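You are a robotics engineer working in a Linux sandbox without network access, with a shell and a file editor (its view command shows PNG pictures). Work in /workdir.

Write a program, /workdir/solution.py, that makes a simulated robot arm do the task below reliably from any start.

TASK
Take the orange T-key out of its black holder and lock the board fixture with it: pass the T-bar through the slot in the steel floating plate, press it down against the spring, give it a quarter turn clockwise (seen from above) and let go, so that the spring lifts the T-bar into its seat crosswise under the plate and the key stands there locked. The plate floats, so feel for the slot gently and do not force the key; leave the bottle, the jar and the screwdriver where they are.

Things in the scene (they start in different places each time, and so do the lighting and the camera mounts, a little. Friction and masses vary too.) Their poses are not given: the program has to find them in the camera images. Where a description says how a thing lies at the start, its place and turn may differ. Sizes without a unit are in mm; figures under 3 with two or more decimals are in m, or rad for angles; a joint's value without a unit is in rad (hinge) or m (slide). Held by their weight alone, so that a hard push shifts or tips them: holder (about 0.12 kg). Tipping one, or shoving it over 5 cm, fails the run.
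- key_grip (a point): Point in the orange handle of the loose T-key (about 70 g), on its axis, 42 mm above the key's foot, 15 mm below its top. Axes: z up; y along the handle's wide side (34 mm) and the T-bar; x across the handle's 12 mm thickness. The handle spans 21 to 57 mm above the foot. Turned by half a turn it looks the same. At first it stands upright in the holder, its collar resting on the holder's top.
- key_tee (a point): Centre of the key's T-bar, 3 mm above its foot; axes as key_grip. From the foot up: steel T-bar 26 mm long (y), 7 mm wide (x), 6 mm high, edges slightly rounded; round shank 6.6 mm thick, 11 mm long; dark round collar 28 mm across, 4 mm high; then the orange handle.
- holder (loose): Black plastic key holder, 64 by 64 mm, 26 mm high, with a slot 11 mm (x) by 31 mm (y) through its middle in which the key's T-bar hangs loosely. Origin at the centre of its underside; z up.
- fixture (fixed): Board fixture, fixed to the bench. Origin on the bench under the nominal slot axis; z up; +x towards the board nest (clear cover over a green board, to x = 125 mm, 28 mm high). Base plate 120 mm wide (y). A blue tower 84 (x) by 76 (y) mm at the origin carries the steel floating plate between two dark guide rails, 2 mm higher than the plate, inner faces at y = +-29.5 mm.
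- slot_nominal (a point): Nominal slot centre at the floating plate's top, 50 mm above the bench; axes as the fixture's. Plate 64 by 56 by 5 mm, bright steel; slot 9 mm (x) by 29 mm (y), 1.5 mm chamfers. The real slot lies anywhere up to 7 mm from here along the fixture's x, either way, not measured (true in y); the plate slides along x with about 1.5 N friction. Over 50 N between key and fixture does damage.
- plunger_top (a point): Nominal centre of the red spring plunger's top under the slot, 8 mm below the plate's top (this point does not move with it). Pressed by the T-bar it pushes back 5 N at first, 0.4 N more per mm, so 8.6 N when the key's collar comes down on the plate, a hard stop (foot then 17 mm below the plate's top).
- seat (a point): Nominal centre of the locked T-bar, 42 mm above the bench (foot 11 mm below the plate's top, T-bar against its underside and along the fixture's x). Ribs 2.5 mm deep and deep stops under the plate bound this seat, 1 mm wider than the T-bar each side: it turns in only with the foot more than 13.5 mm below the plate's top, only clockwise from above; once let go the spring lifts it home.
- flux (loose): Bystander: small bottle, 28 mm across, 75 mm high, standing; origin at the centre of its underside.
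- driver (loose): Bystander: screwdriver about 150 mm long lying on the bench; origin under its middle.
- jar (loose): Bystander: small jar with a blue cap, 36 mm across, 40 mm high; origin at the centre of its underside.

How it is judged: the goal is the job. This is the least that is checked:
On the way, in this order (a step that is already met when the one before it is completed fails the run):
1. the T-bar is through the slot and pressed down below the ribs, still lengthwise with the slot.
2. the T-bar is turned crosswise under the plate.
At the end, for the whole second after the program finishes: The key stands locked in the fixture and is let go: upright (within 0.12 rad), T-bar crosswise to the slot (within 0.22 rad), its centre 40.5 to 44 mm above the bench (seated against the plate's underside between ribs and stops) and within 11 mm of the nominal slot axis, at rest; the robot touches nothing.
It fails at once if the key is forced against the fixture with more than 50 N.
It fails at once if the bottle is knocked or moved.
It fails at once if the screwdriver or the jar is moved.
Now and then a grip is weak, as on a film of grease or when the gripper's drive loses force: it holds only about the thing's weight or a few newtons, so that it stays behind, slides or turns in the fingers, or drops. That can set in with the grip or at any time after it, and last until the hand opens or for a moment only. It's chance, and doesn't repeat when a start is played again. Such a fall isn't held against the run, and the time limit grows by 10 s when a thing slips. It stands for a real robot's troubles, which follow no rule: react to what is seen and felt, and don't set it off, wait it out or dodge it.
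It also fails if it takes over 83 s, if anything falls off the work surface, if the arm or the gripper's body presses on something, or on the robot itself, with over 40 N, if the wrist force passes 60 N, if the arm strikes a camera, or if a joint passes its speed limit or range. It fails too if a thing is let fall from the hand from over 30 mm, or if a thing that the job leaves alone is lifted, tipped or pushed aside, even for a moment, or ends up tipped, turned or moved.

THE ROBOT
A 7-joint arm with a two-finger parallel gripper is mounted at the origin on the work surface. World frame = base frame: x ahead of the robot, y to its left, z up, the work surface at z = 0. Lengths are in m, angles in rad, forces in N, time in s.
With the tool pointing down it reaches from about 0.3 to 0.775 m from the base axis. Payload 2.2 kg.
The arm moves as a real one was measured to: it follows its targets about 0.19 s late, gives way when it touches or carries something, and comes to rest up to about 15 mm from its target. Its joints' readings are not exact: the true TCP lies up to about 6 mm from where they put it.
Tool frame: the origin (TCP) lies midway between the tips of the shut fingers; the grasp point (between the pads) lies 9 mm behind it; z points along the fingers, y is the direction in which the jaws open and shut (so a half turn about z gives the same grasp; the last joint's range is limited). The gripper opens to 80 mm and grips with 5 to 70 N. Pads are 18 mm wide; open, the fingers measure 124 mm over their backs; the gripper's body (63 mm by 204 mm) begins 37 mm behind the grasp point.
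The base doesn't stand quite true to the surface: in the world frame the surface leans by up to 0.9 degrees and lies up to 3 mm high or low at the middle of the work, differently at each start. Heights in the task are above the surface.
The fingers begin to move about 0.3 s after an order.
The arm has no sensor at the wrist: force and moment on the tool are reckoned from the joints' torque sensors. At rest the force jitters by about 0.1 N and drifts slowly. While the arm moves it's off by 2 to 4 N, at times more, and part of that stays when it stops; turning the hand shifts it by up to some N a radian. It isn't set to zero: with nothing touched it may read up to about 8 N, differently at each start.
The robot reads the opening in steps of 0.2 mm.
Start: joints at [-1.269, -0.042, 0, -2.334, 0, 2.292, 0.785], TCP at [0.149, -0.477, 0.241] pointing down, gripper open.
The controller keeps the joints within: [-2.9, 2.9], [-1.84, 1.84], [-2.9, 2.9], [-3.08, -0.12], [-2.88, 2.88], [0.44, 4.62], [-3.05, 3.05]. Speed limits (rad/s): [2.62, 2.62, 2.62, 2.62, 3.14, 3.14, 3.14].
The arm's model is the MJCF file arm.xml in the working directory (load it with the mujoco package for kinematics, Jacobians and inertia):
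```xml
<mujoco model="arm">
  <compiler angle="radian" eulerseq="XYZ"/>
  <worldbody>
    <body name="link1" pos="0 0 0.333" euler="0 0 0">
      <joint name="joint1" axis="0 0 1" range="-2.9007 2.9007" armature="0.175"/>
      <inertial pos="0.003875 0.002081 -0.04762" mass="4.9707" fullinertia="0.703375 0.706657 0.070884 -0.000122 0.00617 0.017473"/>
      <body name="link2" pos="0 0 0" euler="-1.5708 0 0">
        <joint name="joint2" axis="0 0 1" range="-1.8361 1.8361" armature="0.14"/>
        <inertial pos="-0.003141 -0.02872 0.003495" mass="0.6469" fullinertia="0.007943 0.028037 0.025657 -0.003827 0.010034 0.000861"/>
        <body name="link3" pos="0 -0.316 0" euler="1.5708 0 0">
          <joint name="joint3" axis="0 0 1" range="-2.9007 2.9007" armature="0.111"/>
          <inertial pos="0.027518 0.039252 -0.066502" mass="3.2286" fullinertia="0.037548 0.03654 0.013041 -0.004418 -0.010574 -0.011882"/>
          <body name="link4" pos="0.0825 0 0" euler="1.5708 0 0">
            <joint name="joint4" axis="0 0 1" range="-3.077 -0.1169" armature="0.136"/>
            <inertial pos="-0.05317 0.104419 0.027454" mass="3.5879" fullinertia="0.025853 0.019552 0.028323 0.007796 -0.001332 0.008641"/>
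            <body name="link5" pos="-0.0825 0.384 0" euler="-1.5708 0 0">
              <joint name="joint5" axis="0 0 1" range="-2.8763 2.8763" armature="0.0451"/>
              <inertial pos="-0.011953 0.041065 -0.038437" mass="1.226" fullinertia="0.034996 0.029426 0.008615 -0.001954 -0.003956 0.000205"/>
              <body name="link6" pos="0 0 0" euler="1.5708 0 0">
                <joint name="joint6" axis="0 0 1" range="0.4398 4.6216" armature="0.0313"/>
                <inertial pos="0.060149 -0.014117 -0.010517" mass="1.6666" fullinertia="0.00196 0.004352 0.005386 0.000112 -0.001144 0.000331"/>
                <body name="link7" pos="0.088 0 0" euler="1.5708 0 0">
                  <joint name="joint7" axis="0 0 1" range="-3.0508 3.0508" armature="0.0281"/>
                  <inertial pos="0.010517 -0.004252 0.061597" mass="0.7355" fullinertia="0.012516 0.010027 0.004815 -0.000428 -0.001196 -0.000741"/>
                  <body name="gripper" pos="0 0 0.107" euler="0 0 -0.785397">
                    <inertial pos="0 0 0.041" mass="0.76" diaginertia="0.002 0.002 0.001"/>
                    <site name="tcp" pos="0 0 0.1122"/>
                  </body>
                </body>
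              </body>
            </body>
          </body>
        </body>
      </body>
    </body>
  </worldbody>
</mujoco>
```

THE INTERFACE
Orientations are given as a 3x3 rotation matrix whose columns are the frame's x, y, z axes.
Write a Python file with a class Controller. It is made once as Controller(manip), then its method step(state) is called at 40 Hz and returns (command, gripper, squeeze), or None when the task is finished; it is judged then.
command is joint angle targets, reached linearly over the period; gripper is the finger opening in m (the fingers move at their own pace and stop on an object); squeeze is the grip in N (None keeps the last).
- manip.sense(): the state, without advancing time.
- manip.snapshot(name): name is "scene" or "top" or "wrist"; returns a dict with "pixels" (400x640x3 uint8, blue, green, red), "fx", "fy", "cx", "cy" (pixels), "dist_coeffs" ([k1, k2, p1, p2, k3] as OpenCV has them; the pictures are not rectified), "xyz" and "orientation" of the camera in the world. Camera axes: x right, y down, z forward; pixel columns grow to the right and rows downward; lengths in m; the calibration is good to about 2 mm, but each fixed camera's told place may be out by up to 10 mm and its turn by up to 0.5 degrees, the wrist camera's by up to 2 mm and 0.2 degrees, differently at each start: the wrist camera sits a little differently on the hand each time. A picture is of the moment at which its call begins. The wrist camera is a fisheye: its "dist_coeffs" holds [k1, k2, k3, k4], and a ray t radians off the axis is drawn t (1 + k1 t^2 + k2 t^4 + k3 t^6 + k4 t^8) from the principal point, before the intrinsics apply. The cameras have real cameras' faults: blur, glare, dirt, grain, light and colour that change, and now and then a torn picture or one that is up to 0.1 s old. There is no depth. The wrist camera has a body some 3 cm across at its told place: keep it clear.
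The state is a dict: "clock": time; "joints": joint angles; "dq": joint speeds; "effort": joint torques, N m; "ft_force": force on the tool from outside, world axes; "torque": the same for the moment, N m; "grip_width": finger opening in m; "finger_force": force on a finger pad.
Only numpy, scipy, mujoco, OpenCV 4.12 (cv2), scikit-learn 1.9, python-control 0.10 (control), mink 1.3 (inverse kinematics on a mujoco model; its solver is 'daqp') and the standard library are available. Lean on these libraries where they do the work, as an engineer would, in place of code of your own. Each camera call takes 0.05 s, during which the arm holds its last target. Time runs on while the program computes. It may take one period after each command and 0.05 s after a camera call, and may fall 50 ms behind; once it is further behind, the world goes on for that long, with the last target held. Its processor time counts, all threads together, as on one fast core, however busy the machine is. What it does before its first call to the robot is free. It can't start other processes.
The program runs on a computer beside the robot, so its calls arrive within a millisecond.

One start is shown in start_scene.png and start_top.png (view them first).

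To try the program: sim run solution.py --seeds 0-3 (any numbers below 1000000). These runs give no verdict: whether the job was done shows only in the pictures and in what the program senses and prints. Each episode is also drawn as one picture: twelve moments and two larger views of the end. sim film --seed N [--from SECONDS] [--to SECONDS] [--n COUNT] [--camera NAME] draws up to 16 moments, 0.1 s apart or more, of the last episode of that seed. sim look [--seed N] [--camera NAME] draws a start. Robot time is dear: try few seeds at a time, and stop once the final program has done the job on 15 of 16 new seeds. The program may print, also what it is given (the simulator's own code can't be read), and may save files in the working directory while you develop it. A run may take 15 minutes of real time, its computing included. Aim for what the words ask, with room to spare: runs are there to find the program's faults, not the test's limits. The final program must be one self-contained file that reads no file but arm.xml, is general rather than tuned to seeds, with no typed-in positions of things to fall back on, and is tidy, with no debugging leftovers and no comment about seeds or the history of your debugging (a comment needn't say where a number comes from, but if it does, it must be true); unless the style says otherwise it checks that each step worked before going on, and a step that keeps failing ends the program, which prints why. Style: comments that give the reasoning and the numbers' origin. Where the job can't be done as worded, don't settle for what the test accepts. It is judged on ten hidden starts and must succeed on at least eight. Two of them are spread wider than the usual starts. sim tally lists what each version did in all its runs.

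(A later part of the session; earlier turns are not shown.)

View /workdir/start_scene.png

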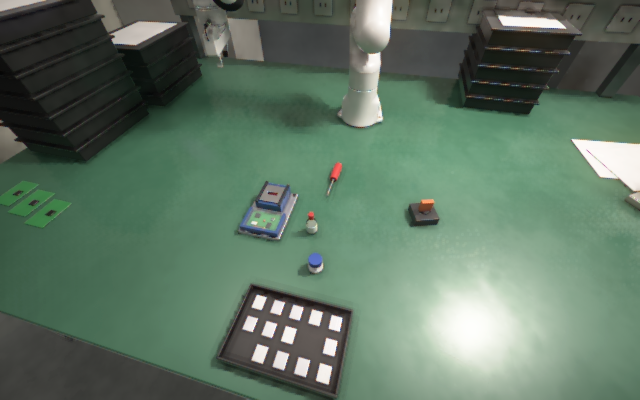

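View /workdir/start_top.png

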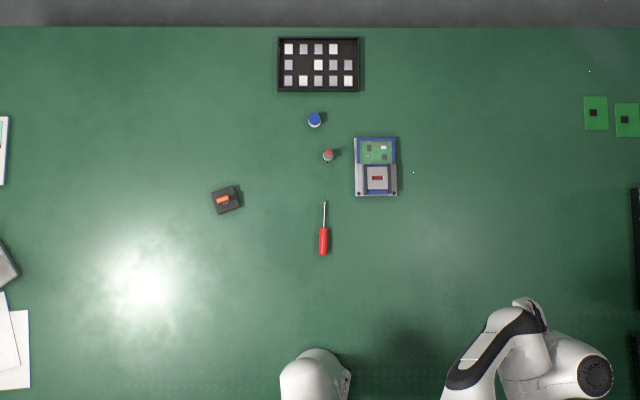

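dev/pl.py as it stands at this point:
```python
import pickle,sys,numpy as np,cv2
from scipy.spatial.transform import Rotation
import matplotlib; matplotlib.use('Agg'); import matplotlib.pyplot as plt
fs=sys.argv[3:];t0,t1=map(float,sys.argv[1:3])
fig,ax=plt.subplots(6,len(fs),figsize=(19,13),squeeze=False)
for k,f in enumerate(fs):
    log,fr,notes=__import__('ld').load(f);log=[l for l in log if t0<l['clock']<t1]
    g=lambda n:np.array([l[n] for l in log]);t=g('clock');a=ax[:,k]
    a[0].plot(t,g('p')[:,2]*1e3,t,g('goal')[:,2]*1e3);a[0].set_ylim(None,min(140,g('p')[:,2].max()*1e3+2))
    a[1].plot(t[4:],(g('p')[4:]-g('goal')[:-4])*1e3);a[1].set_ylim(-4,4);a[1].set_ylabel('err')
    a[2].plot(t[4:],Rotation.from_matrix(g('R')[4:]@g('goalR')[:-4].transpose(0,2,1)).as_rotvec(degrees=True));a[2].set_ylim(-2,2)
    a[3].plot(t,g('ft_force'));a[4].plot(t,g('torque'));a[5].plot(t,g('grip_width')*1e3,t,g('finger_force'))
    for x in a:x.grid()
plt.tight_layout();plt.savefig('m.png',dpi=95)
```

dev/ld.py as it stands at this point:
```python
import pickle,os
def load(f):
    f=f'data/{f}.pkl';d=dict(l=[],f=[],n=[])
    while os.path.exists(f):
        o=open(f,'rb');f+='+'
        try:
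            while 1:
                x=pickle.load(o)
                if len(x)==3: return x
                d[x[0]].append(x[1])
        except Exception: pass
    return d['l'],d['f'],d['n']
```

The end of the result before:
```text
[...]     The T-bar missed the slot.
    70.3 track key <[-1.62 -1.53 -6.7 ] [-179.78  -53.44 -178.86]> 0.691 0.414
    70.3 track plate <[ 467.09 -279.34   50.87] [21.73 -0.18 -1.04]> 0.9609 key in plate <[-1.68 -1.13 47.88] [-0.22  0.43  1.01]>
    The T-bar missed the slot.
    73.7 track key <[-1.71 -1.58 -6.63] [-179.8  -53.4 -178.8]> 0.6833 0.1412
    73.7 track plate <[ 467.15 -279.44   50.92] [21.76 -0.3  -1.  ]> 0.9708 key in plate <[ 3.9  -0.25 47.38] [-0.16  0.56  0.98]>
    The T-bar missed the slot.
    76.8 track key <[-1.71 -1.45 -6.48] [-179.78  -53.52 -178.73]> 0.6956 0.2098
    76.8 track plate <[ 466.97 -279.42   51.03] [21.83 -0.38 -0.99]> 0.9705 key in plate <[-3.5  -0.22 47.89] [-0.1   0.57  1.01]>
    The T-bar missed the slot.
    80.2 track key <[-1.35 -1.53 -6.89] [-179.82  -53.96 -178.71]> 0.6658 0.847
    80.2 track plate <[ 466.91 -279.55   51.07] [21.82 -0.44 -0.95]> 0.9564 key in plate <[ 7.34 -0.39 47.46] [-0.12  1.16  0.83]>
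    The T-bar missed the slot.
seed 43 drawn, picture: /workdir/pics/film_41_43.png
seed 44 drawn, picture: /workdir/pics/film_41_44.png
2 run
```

```bash
cd /workdir; cat dev/t16.py; python dev/t16.py k_1 k_0 j_1 i_3 i_4; python dev/t11.py k_1; python dev/pl.py 66 83 k_1
```

View /workdir/v.png

View /workdir/m.png

```text
exec(open('dev/lib.py').read())
import re
def pp(n):
    a=re.findall(r'<\[(.*?)\] \[(.*?)\]>',n)[0];return Pose(np.array(a[0].split(),float)*MM,Rotation.from_euler('ZYX',np.array(a[1].split(),float),degrees=True).as_matrix())
for f in sys.argv[1:]:
  L,_,N=load(f);T=[t for t,n in N if n.startswith('track plate') and t>50]
  for t0,t1 in zip(T,T[1:]+[99]):
    h=pp([n for t,n in N if t<=t0 and n.startswith('track key')][-1]);pl=pp([n for t,n in N if t<=t0 and n.startswith('track plate')][-1])
    ls=[l for l in L if t0<l['clock']<t1];l=min(ls,key=lambda l:l['p'][2]);print(f,'%.1f'%t0,pl.inverse().apply((Pose(l['p'],l['R'])@h).apply(FOOT))*1e3,'%.1f'%l['push'],l['ft_force']-ls[0]['ft_force'])
k_1 67.3 [ 0.59 -0.85 -0.67] 4.5 [-2.97 -0.4   9.53]
k_1 70.3 [ 4.65 -0.81 -0.21] 5.3 [-0.82  1.47  9.32]
k_1 73.7 [-3.29 -0.65 -0.11] 4.5 [-1.59  0.52  7.32]
k_1 76.8 [ 8.62 -0.8  -0.42] 5.4 [-1.02  0.56 10.53]
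k_1 80.2 [-7.26 -0.54 -0.33] 4.2 [-0.51  1.06  9.45]
k_0 61.5 [ -0.24  -0.21 -11.8 ] 3.7 [1.73 0.91 6.85]
k_0 65.2 [ 2.15  0.05 -8.88] 0.0 [-0.53  0.76 -2.59]
k_0 72.4 [ 0.19 27.07 -7.55] 7.8 [-2.05  1.77 18.94]
k_0 77.8 [ -0.98  -1.22 -17.64] 8.0 [ 0.66 -3.88  1.22]
k_0 80.5 [ -0.91   1.04 -17.24] 8.0 [-1.29  2.45 -0.88]
j_1 56.7 [0.19 0.24 1.93] 4.9 [2.81 3.35 8.65]
j_1 60.1 [-4.62 -0.04  0.01] 6.5 [ 0.56 -0.99  9.53]
j_1 64.4 [ 3.51  0.17 -0.04] 6.7 [-0.27  0.4   9.28]
j_1 68.4 [-7.68  0.38 -0.14] 5.8 [-0.62 -0.7   8.4 ]
j_1 72.1 [7.92 0.49 0.45] 6.4 [ 0.16  1.99 10.74]
i_3 60.4 [ 0.22  0.26 -0.27] 5.3 [-0.14  0.88 10.92]
i_3 63.7 [ 0.5  -0.   -0.28] 2.6 [-0.38 -0.97  8.64]
i_3 67.6 [ 2.23 -0.14 -0.09] 6.0 [-0.92  0.23  7.55]
i_3 71.0 [-2.33 -0.11 -0.28] 6.3 [0.68 1.3  8.9 ]
i_3 74.4 [-0.38  3.46 -0.97] 6.2 [ 0.22 -0.32  8.61]
i_3 78.0 [ 0.04 -3.01 -0.37] 5.7 [-0.33 -1.16  9.66]
i_3 81.0 [ 4.64  0.11 -0.01] 4.6 [0.4  0.43 6.08]
i_4 73.1 [-0.14  0.35 -0.78] 5.7 [1.43 1.8  9.56]
i_4 76.4 [-0.57  0.32 -0.81] 6.3 [-0.05  0.84 10.11]
i_4 80.5 [ 2.12  0.65 -0.73] 7.5 [-0.27  1.87  8.22]
i_4 84.5 [-2.32 -0.08 -0.96] 5.6 [-1.16  1.21  8.89]
i_4 88.2 [-0.4   3.54 -0.65] 7.4 [ 0.66  1.99 10.66]
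i_4 92.3 [-0.89 -1.43  6.61] 0.0 [ 0.2  -0.87  0.7 ]
```

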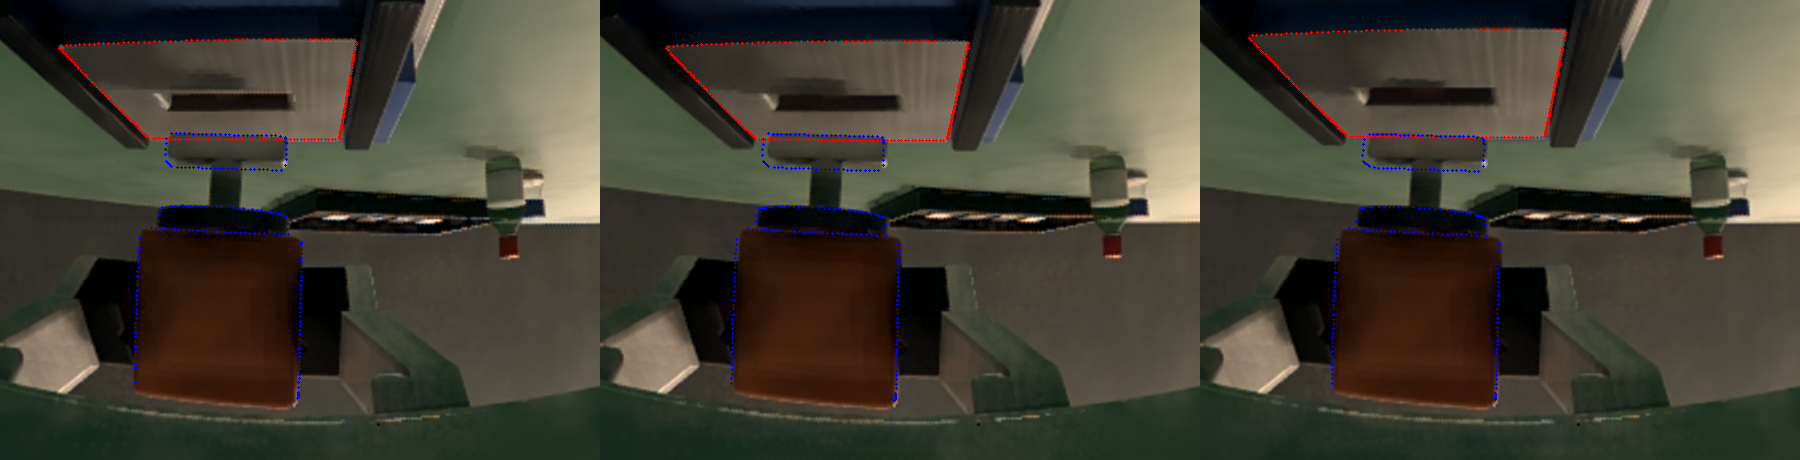

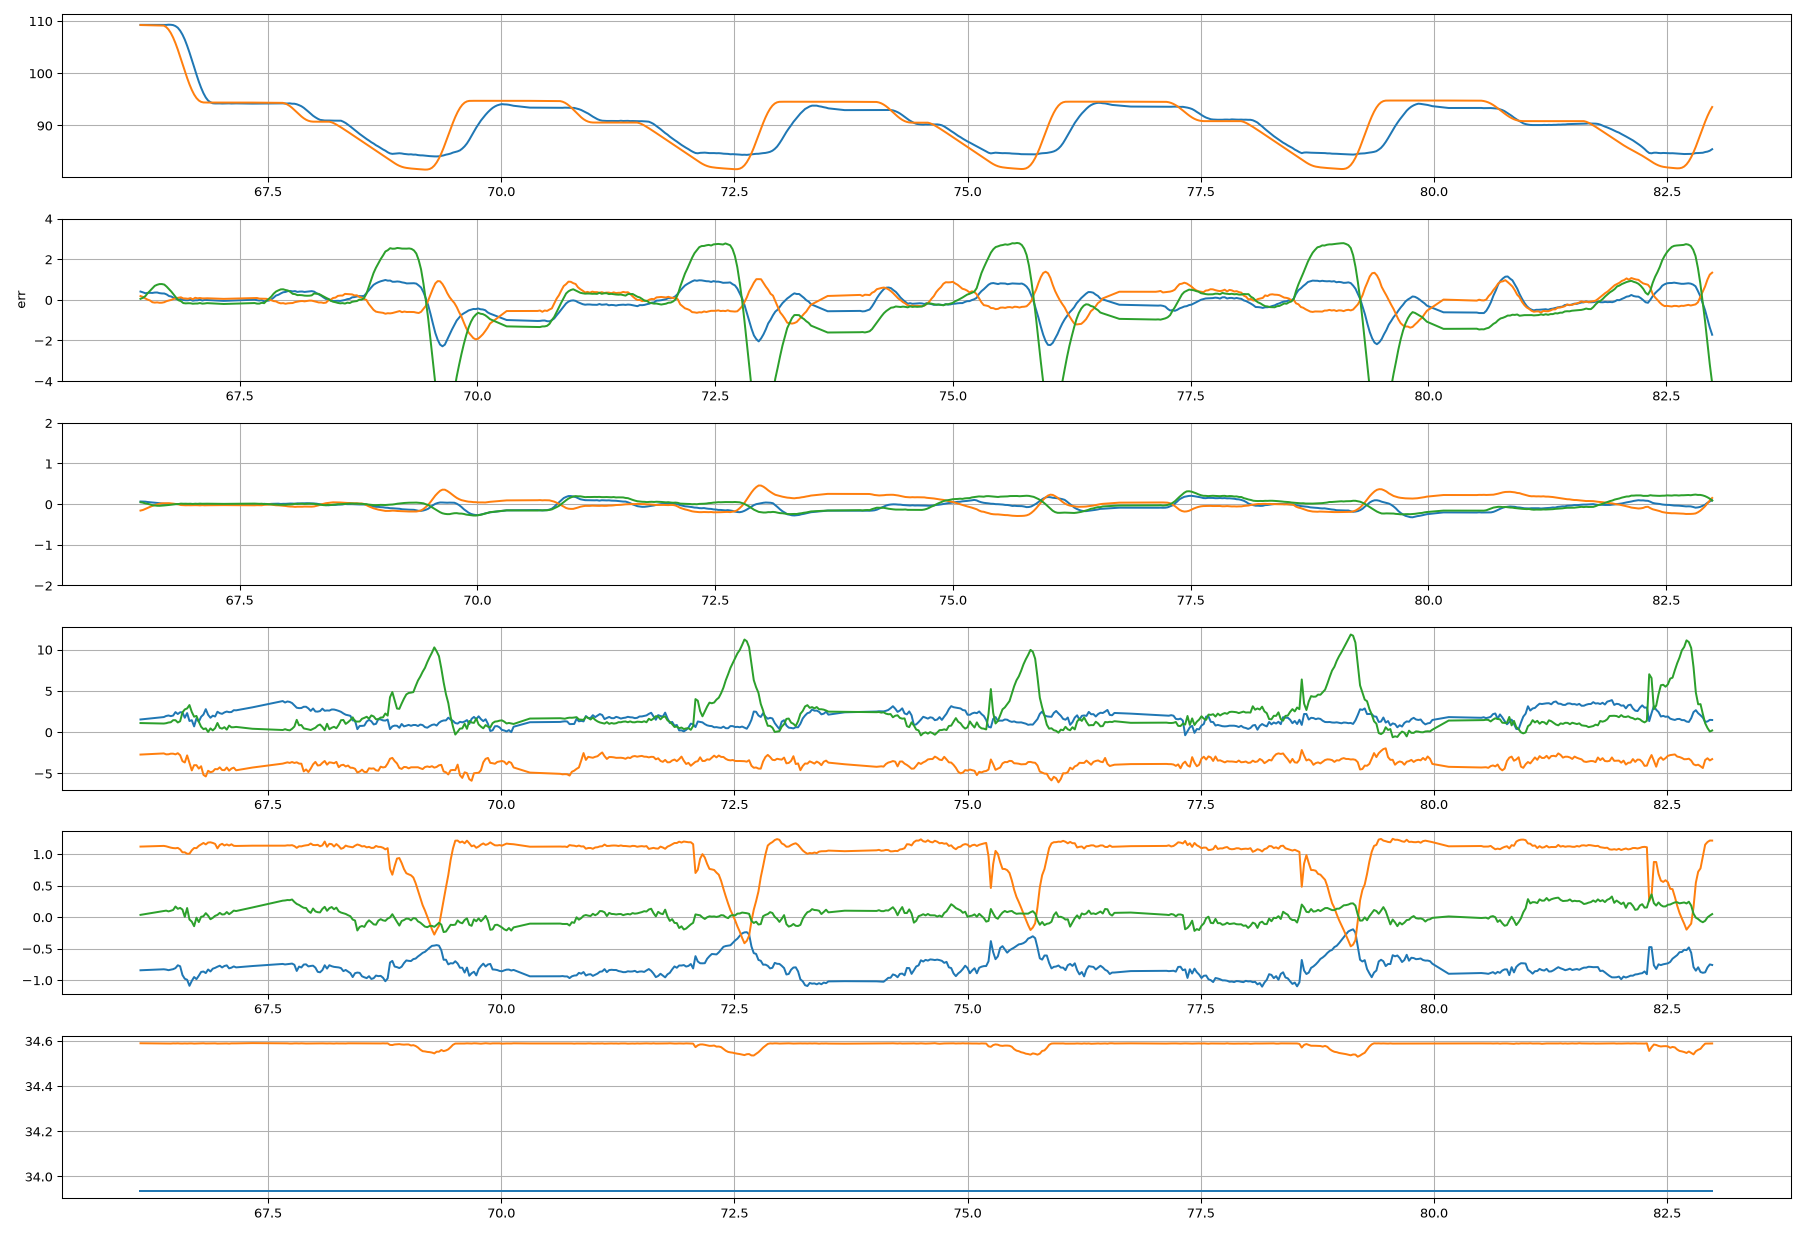

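```bash
cd /workdir; sim film --seed 44 --from 69.2 --to 69.3 --n 1 --camera wrist;  sim film --seed 44 --from 75.6 --to 75.7 --n 1 --camera wrist; sim film --seed 44 --from 72.5 --to 72.6 --n 1 --camera wrist; ls -t pics | head -3; python - <<'E'
import cv2,glob,os,numpy as np
fs=sorted(glob.glob('/workdir/pics/part_*_44.png'),key=os.path.getmtime)[-3:]
o=[]
for f in fs:
    im=cv2.imread(f);print(im.shape);h,w=im.shape[:2]
    c=im[int(.36*h):int(.66*h),int(.3*w):int(.58*w)];c=(255*(c/255.)**.6).astype('u1');o.append(cv2.resize(c,(640,int(640*c.shape[0]/c.shape[1])),interpolation=cv2.INTER_CUBIC))
cv2.imwrite('/workdir/v.png',np.hstack(o))
E
```

View /workdir/v.png

```text
picture: /workdir/pics/part_3_44.png
picture: /workdir/pics/part_4_44.png
picture: /workdir/pics/part_5_44.png
part_5_44.png
part_4_44.png
part_3_44.png
(450, 1200, 3)
(450, 1200, 3)
(450, 1200, 3)
```

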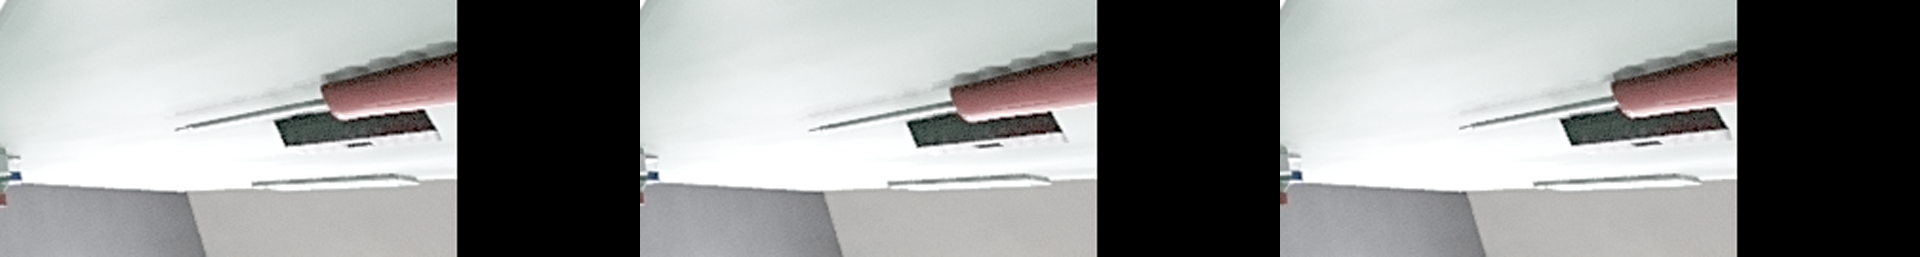

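```bash
cd /workdir; python - <<'E'
import cv2,numpy as np
o=[]
for k in (3,4,5):
    im=cv2.imread(f'/workdir/pics/part_{k}_44.png')
    c=im[190:290,215:335];c=(255*(c/255.)**.7).astype('u1');o.append(cv2.resize(c,None,fx=5,fy=5,interpolation=cv2.INTER_CUBIC))
cv2.imwrite('/workdir/v.png',np.hstack(o))
E
```

View /workdir/v.png

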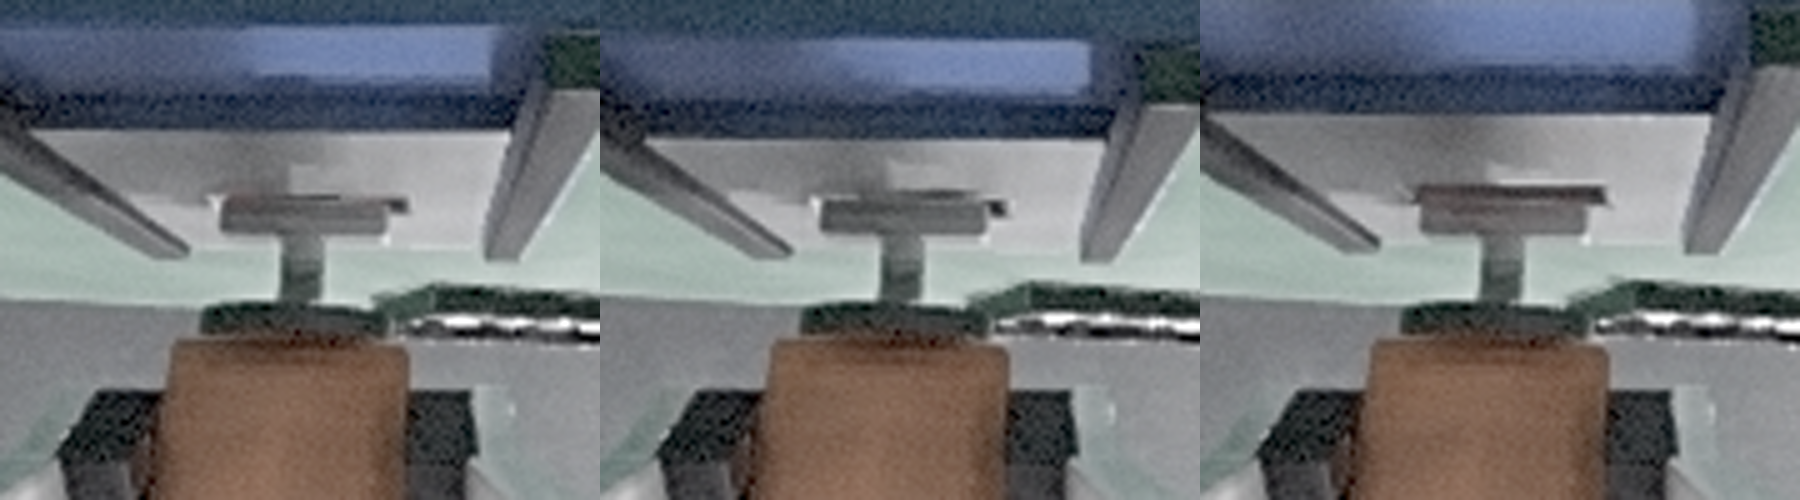

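```bash
cd /workdir; python - <<'E'
import cv2,numpy as np
o=[]
im=cv2.imread('/workdir/pics/part_2_40.png')
for dx,dy in((0,0),(0,450),(600,450)):
    c=im[190+dy:290+dy,215+dx:335+dx];c=(255*(c/255.)**.7).astype('u1');o.append(cv2.resize(c,None,fx=5,fy=5,interpolation=cv2.INTER_CUBIC))
cv2.imwrite('/workdir/v.png',np.hstack(o))
E
python - <<'E'
import sys;sys.path.insert(0,'/workdir/dev')
import os;os.chdir('/workdir')
from ld import load
for f in 'i_0 i_1 i_2 i_3 i_4'.split():
    print(f,[n[-20:] for t,n in load(f)[2] if n.startswith('closed')])
E
```

View /workdir/v.png

```text
i_0 ['6.49]> 0.01172 34.97', '0.33]> 0.01172 34.85', '0.  ]> 0.03353 34.99', '8.05]> 0.01172 34.96']
i_1 ['8.5 ]> 0.01172 34.88', ' 0.55]> 0.03394 2.51', '0.06]> 0.03373 34.96', '9.97]> 0.03373 34.87', '9.44]> 0.01172 34.96']
i_2 ['8.72]> 0.01172 34.99', '9.95]> 0.03353 34.91', '9.98]> 0.03353 34.84', '9.63]> 0.01172 34.91']
i_3 ['7.82]> 0.01172 34.96', '0.03]> 0.03373 34.79', '9.99]> 0.03373 34.85']
i_4 ['8.09]> 0.01172 34.95', '9.95]> 0.03373 34.63', '9.97]> 0.03394 8.671', '9.98]> 0.03353 34.58']
```

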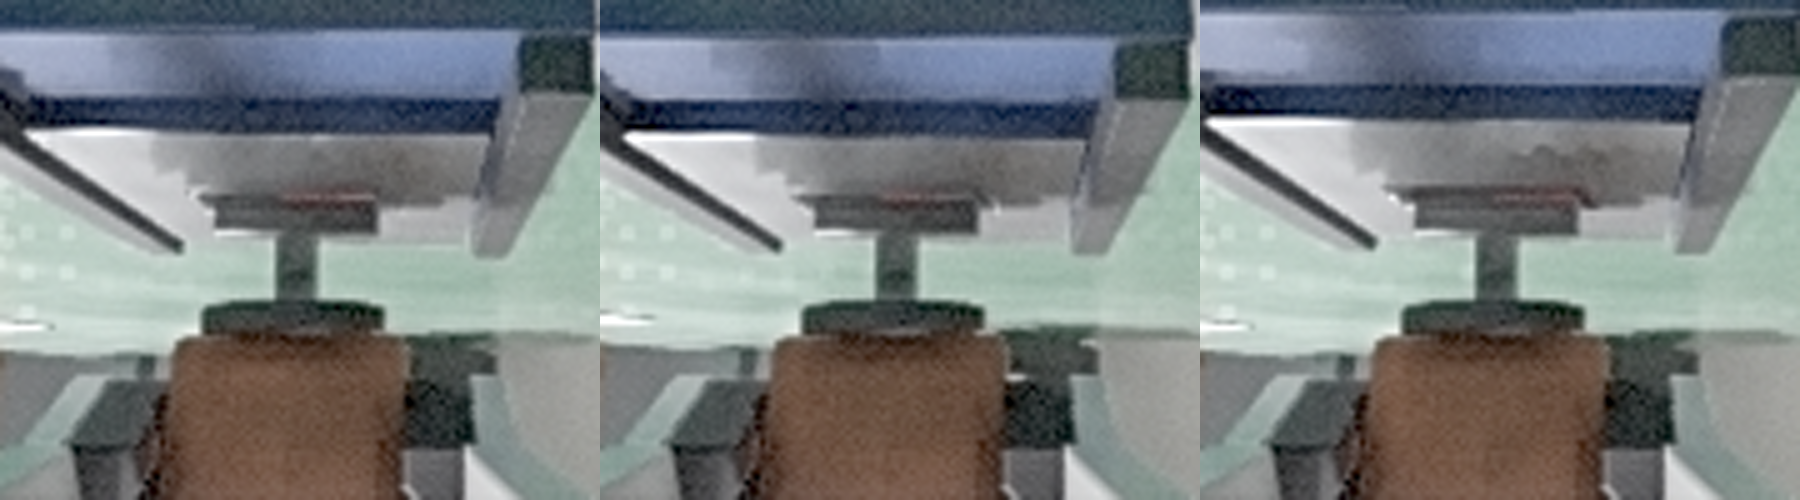

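```bash
cd /workdir; cat > dev/t19.py <<'E'
exec(open('dev/lib.py').read())
for f in sys.argv[1:]:
  L,_,N=load(f);T=[t for t,n in N if n.startswith('track plate') and t>50]
  for t0,t1 in zip(T,T[1:]+[99]):
    ls=[l for l in L if t0<l['clock']<t1];i=int(np.argmax([l['ft_force'][2] for l in ls]));l=ls[i];b=ls[max(0,i-35):max(1,i-28)]
    F=l['ft_force']-np.mean([x['ft_force'] for x in b],0);M=l['torque']-np.mean([x['torque'] for x in b],0)
    h=unit(l['R'][:,2]*(1,1,0));r=np.cross(UP,M)/F[2]
    print(f,'%.1f'%l['clock'],F,'lever along',round(r@h*1e3),'side',round(r@np.cross(UP,h)*1e3),'tilt %.0f'%(angle_between(l['R'][:,2],-UP)/DEG),'z %.1f'%(l['p'][2]*1e3),l['joints'])
E
python dev/t19.py k_1 k_0 j_1 i_3 i_1 i_2
```

```text
k_1 69.3 [-0.03  0.36  8.71] lever along 170 side -6 tilt 53 z 84.1 [-1.33  0.51  0.65 -2.3   1.58  2.6   1.27]
k_1 72.6 [-0.87 -0.02  9.97] lever along 168 side 4 tilt 54 z 84.4 [-1.32  0.51  0.65 -2.29  1.59  2.61  1.26]
k_1 75.7 [-1.98  0.73  8.89] lever along 160 side 3 tilt 54 z 84.5 [-1.34  0.5   0.65 -2.3   1.57  2.59  1.26]
k_1 79.1 [-0.09 -0.42 10.04] lever along 172 side 11 tilt 54 z 84.4 [-1.32  0.52  0.65 -2.29  1.59  2.61  1.26]
k_1 82.7 [-2.26  0.15  9.32] lever along 144 side -8 tilt 54 z 84.5 [-1.35  0.5   0.65 -2.31  1.57  2.58  1.25]
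k_0 64.4 [ 2.48 -0.05  7.  ] lever along 109 side -30 tilt 54 z 72.2 [-1.61  1.04  0.81 -2.35 -0.85  3.49 -2.97]
k_0 65.6 [-0.01 -0.07  0.05] lever along -16 side -35 tilt 54 z 74.3 [-1.61  1.03  0.81 -2.36 -0.85  3.49 -2.96]
k_0 76.9 [-2.7   2.48 14.12] lever along -19 side -17 tilt 0 z 65.5 [-0.43  0.47  0.   -2.16 -0.    2.63 -1.47]
k_0 78.4 [ 0.66 -3.88  1.22] lever along -28 side 290 tilt 0 z 65.6 [-0.42  0.47 -0.01 -2.16  0.01  2.63 -1.23]
k_0 80.6 [ 0.05 -0.13  0.05] lever along -201 side -120 tilt 0 z 66.1 [-0.42  0.47 -0.   -2.16  0.    2.63 -0.13]
j_1 58.9 [2.45 1.96 9.78] lever along 192 side -2 tilt 54 z 86.3 [-0.16  0.92 -0.15 -1.36 -0.33  1.44  0.32]
j_1 63.1 [-0.18  0.77  8.52] lever along 203 side 43 tilt 54 z 86.4 [-0.16  0.92 -0.16 -1.35 -0.34  1.43  0.31]
j_1 67.1 [-0.15 -0.62  9.31] lever along 169 side -35 tilt 54 z 86.4 [-0.16  0.94 -0.15 -1.31 -0.33  1.42  0.31]
j_1 71.0 [-0.15  0.34 10.02] lever along 150 side 9 tilt 53 z 86.4 [-0.16  0.9  -0.16 -1.38 -0.33  1.46  0.31]
j_1 74.5 [1.82 0.01 9.54] lever along 204 side -29 tilt 54 z 86.5 [-0.16  0.95 -0.15 -1.29 -0.33  1.41  0.31]
i_3 62.4 [ 0.94 -0.39  9.52] lever along 188 side -4 tilt 54 z 82.2 [ 0.08  0.8   0.12 -1.58  0.34  1.53  1.2 ]
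i_3 66.4 [ 0.91 -0.42  8.95] lever along 133 side -12 tilt 54 z 82.4 [ 0.08  0.8   0.12 -1.58  0.34  1.53  1.2 ]
i_3 69.8 [-0.2   0.42  9.02] lever along 162 side 27 tilt 54 z 82.4 [ 0.08  0.8   0.12 -1.57  0.35  1.51  1.2 ]
i_3 73.2 [ 1.47 -0.31  9.14] lever along 200 side 6 tilt 54 z 82.3 [ 0.08  0.79  0.12 -1.6   0.35  1.53  1.2 ]
i_3 76.7 [0.39 0.41 8.97] lever along 190 side 4 tilt 54 z 81.8 [ 0.08  0.81  0.12 -1.57  0.35  1.52  1.2 ]
i_3 79.9 [ 1.3  -0.84  8.28] lever along 200 side -11 tilt 54 z 82.5 [ 0.08  0.79  0.12 -1.59  0.34  1.52  1.2 ]
i_3 83.0 [ 0.99 -0.23  4.77] lever along 212 side 14 tilt 54 z 82.7 [ 0.08  0.81  0.12 -1.56  0.34  1.51  1.2 ]
i_1 68.9 [1.12 0.13 7.03] lever along 109 side 19 tilt 53 z 68.2 [ 0.28  0.73  0.02 -1.72  0.09  1.53  0.89]
i_1 70.0 [-0.09 -0.    0.07] lever along 132 side 37 tilt 53 z 72.0 [ 0.28  0.72  0.02 -1.72  0.09  1.52  0.89]
i_1 81.1 [-1.49 -1.28 12.53] lever along -35 side -9 tilt 0 z 58.0 [ 0.35  0.29  0.   -2.51 -0.    2.81 -0.58]
i_1 82.5 [-0.94 -0.9   3.51] lever along 25 side 10 tilt 0 z 58.1 [ 0.35  0.29 -0.01 -2.51  0.    2.81 -0.39]
i_1 85.2 [-1.53  0.47  1.39] lever along -13 side 50 tilt 0 z 58.3 [ 0.35  0.29 -0.   -2.51  0.    2.8   0.89]
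i_2 65.5 [-0.66 -0.01  7.35] lever along 182 side 10 tilt 54 z 74.7 [-0.29  0.66 -0.08 -1.84 -0.34  1.63  0.5 ]
/workdir/dev/t19.py:7: RuntimeWarning: invalid value encountered in divide
  h=unit(l['R'][:,2]*(1,1,0));r=np.cross(UP,M)/F[2]
Traceback (most recent call last):
  File "/workdir/dev/t19.py", line 8, in <module>
    print(f,'%.1f'%l['clock'],F,'lever along',round(r@h*1e3),'side',round(r@np.cross(UP,h)*1e3),'tilt %.0f'%(angle_between(l['R'][:,2],-UP)/DEG),'z %.1f'%(l['p'][2]*1e3),l['joints'])
                                              ~~~~~^^^^^^^^^
ValueError: cannot convert float NaN to integer
```

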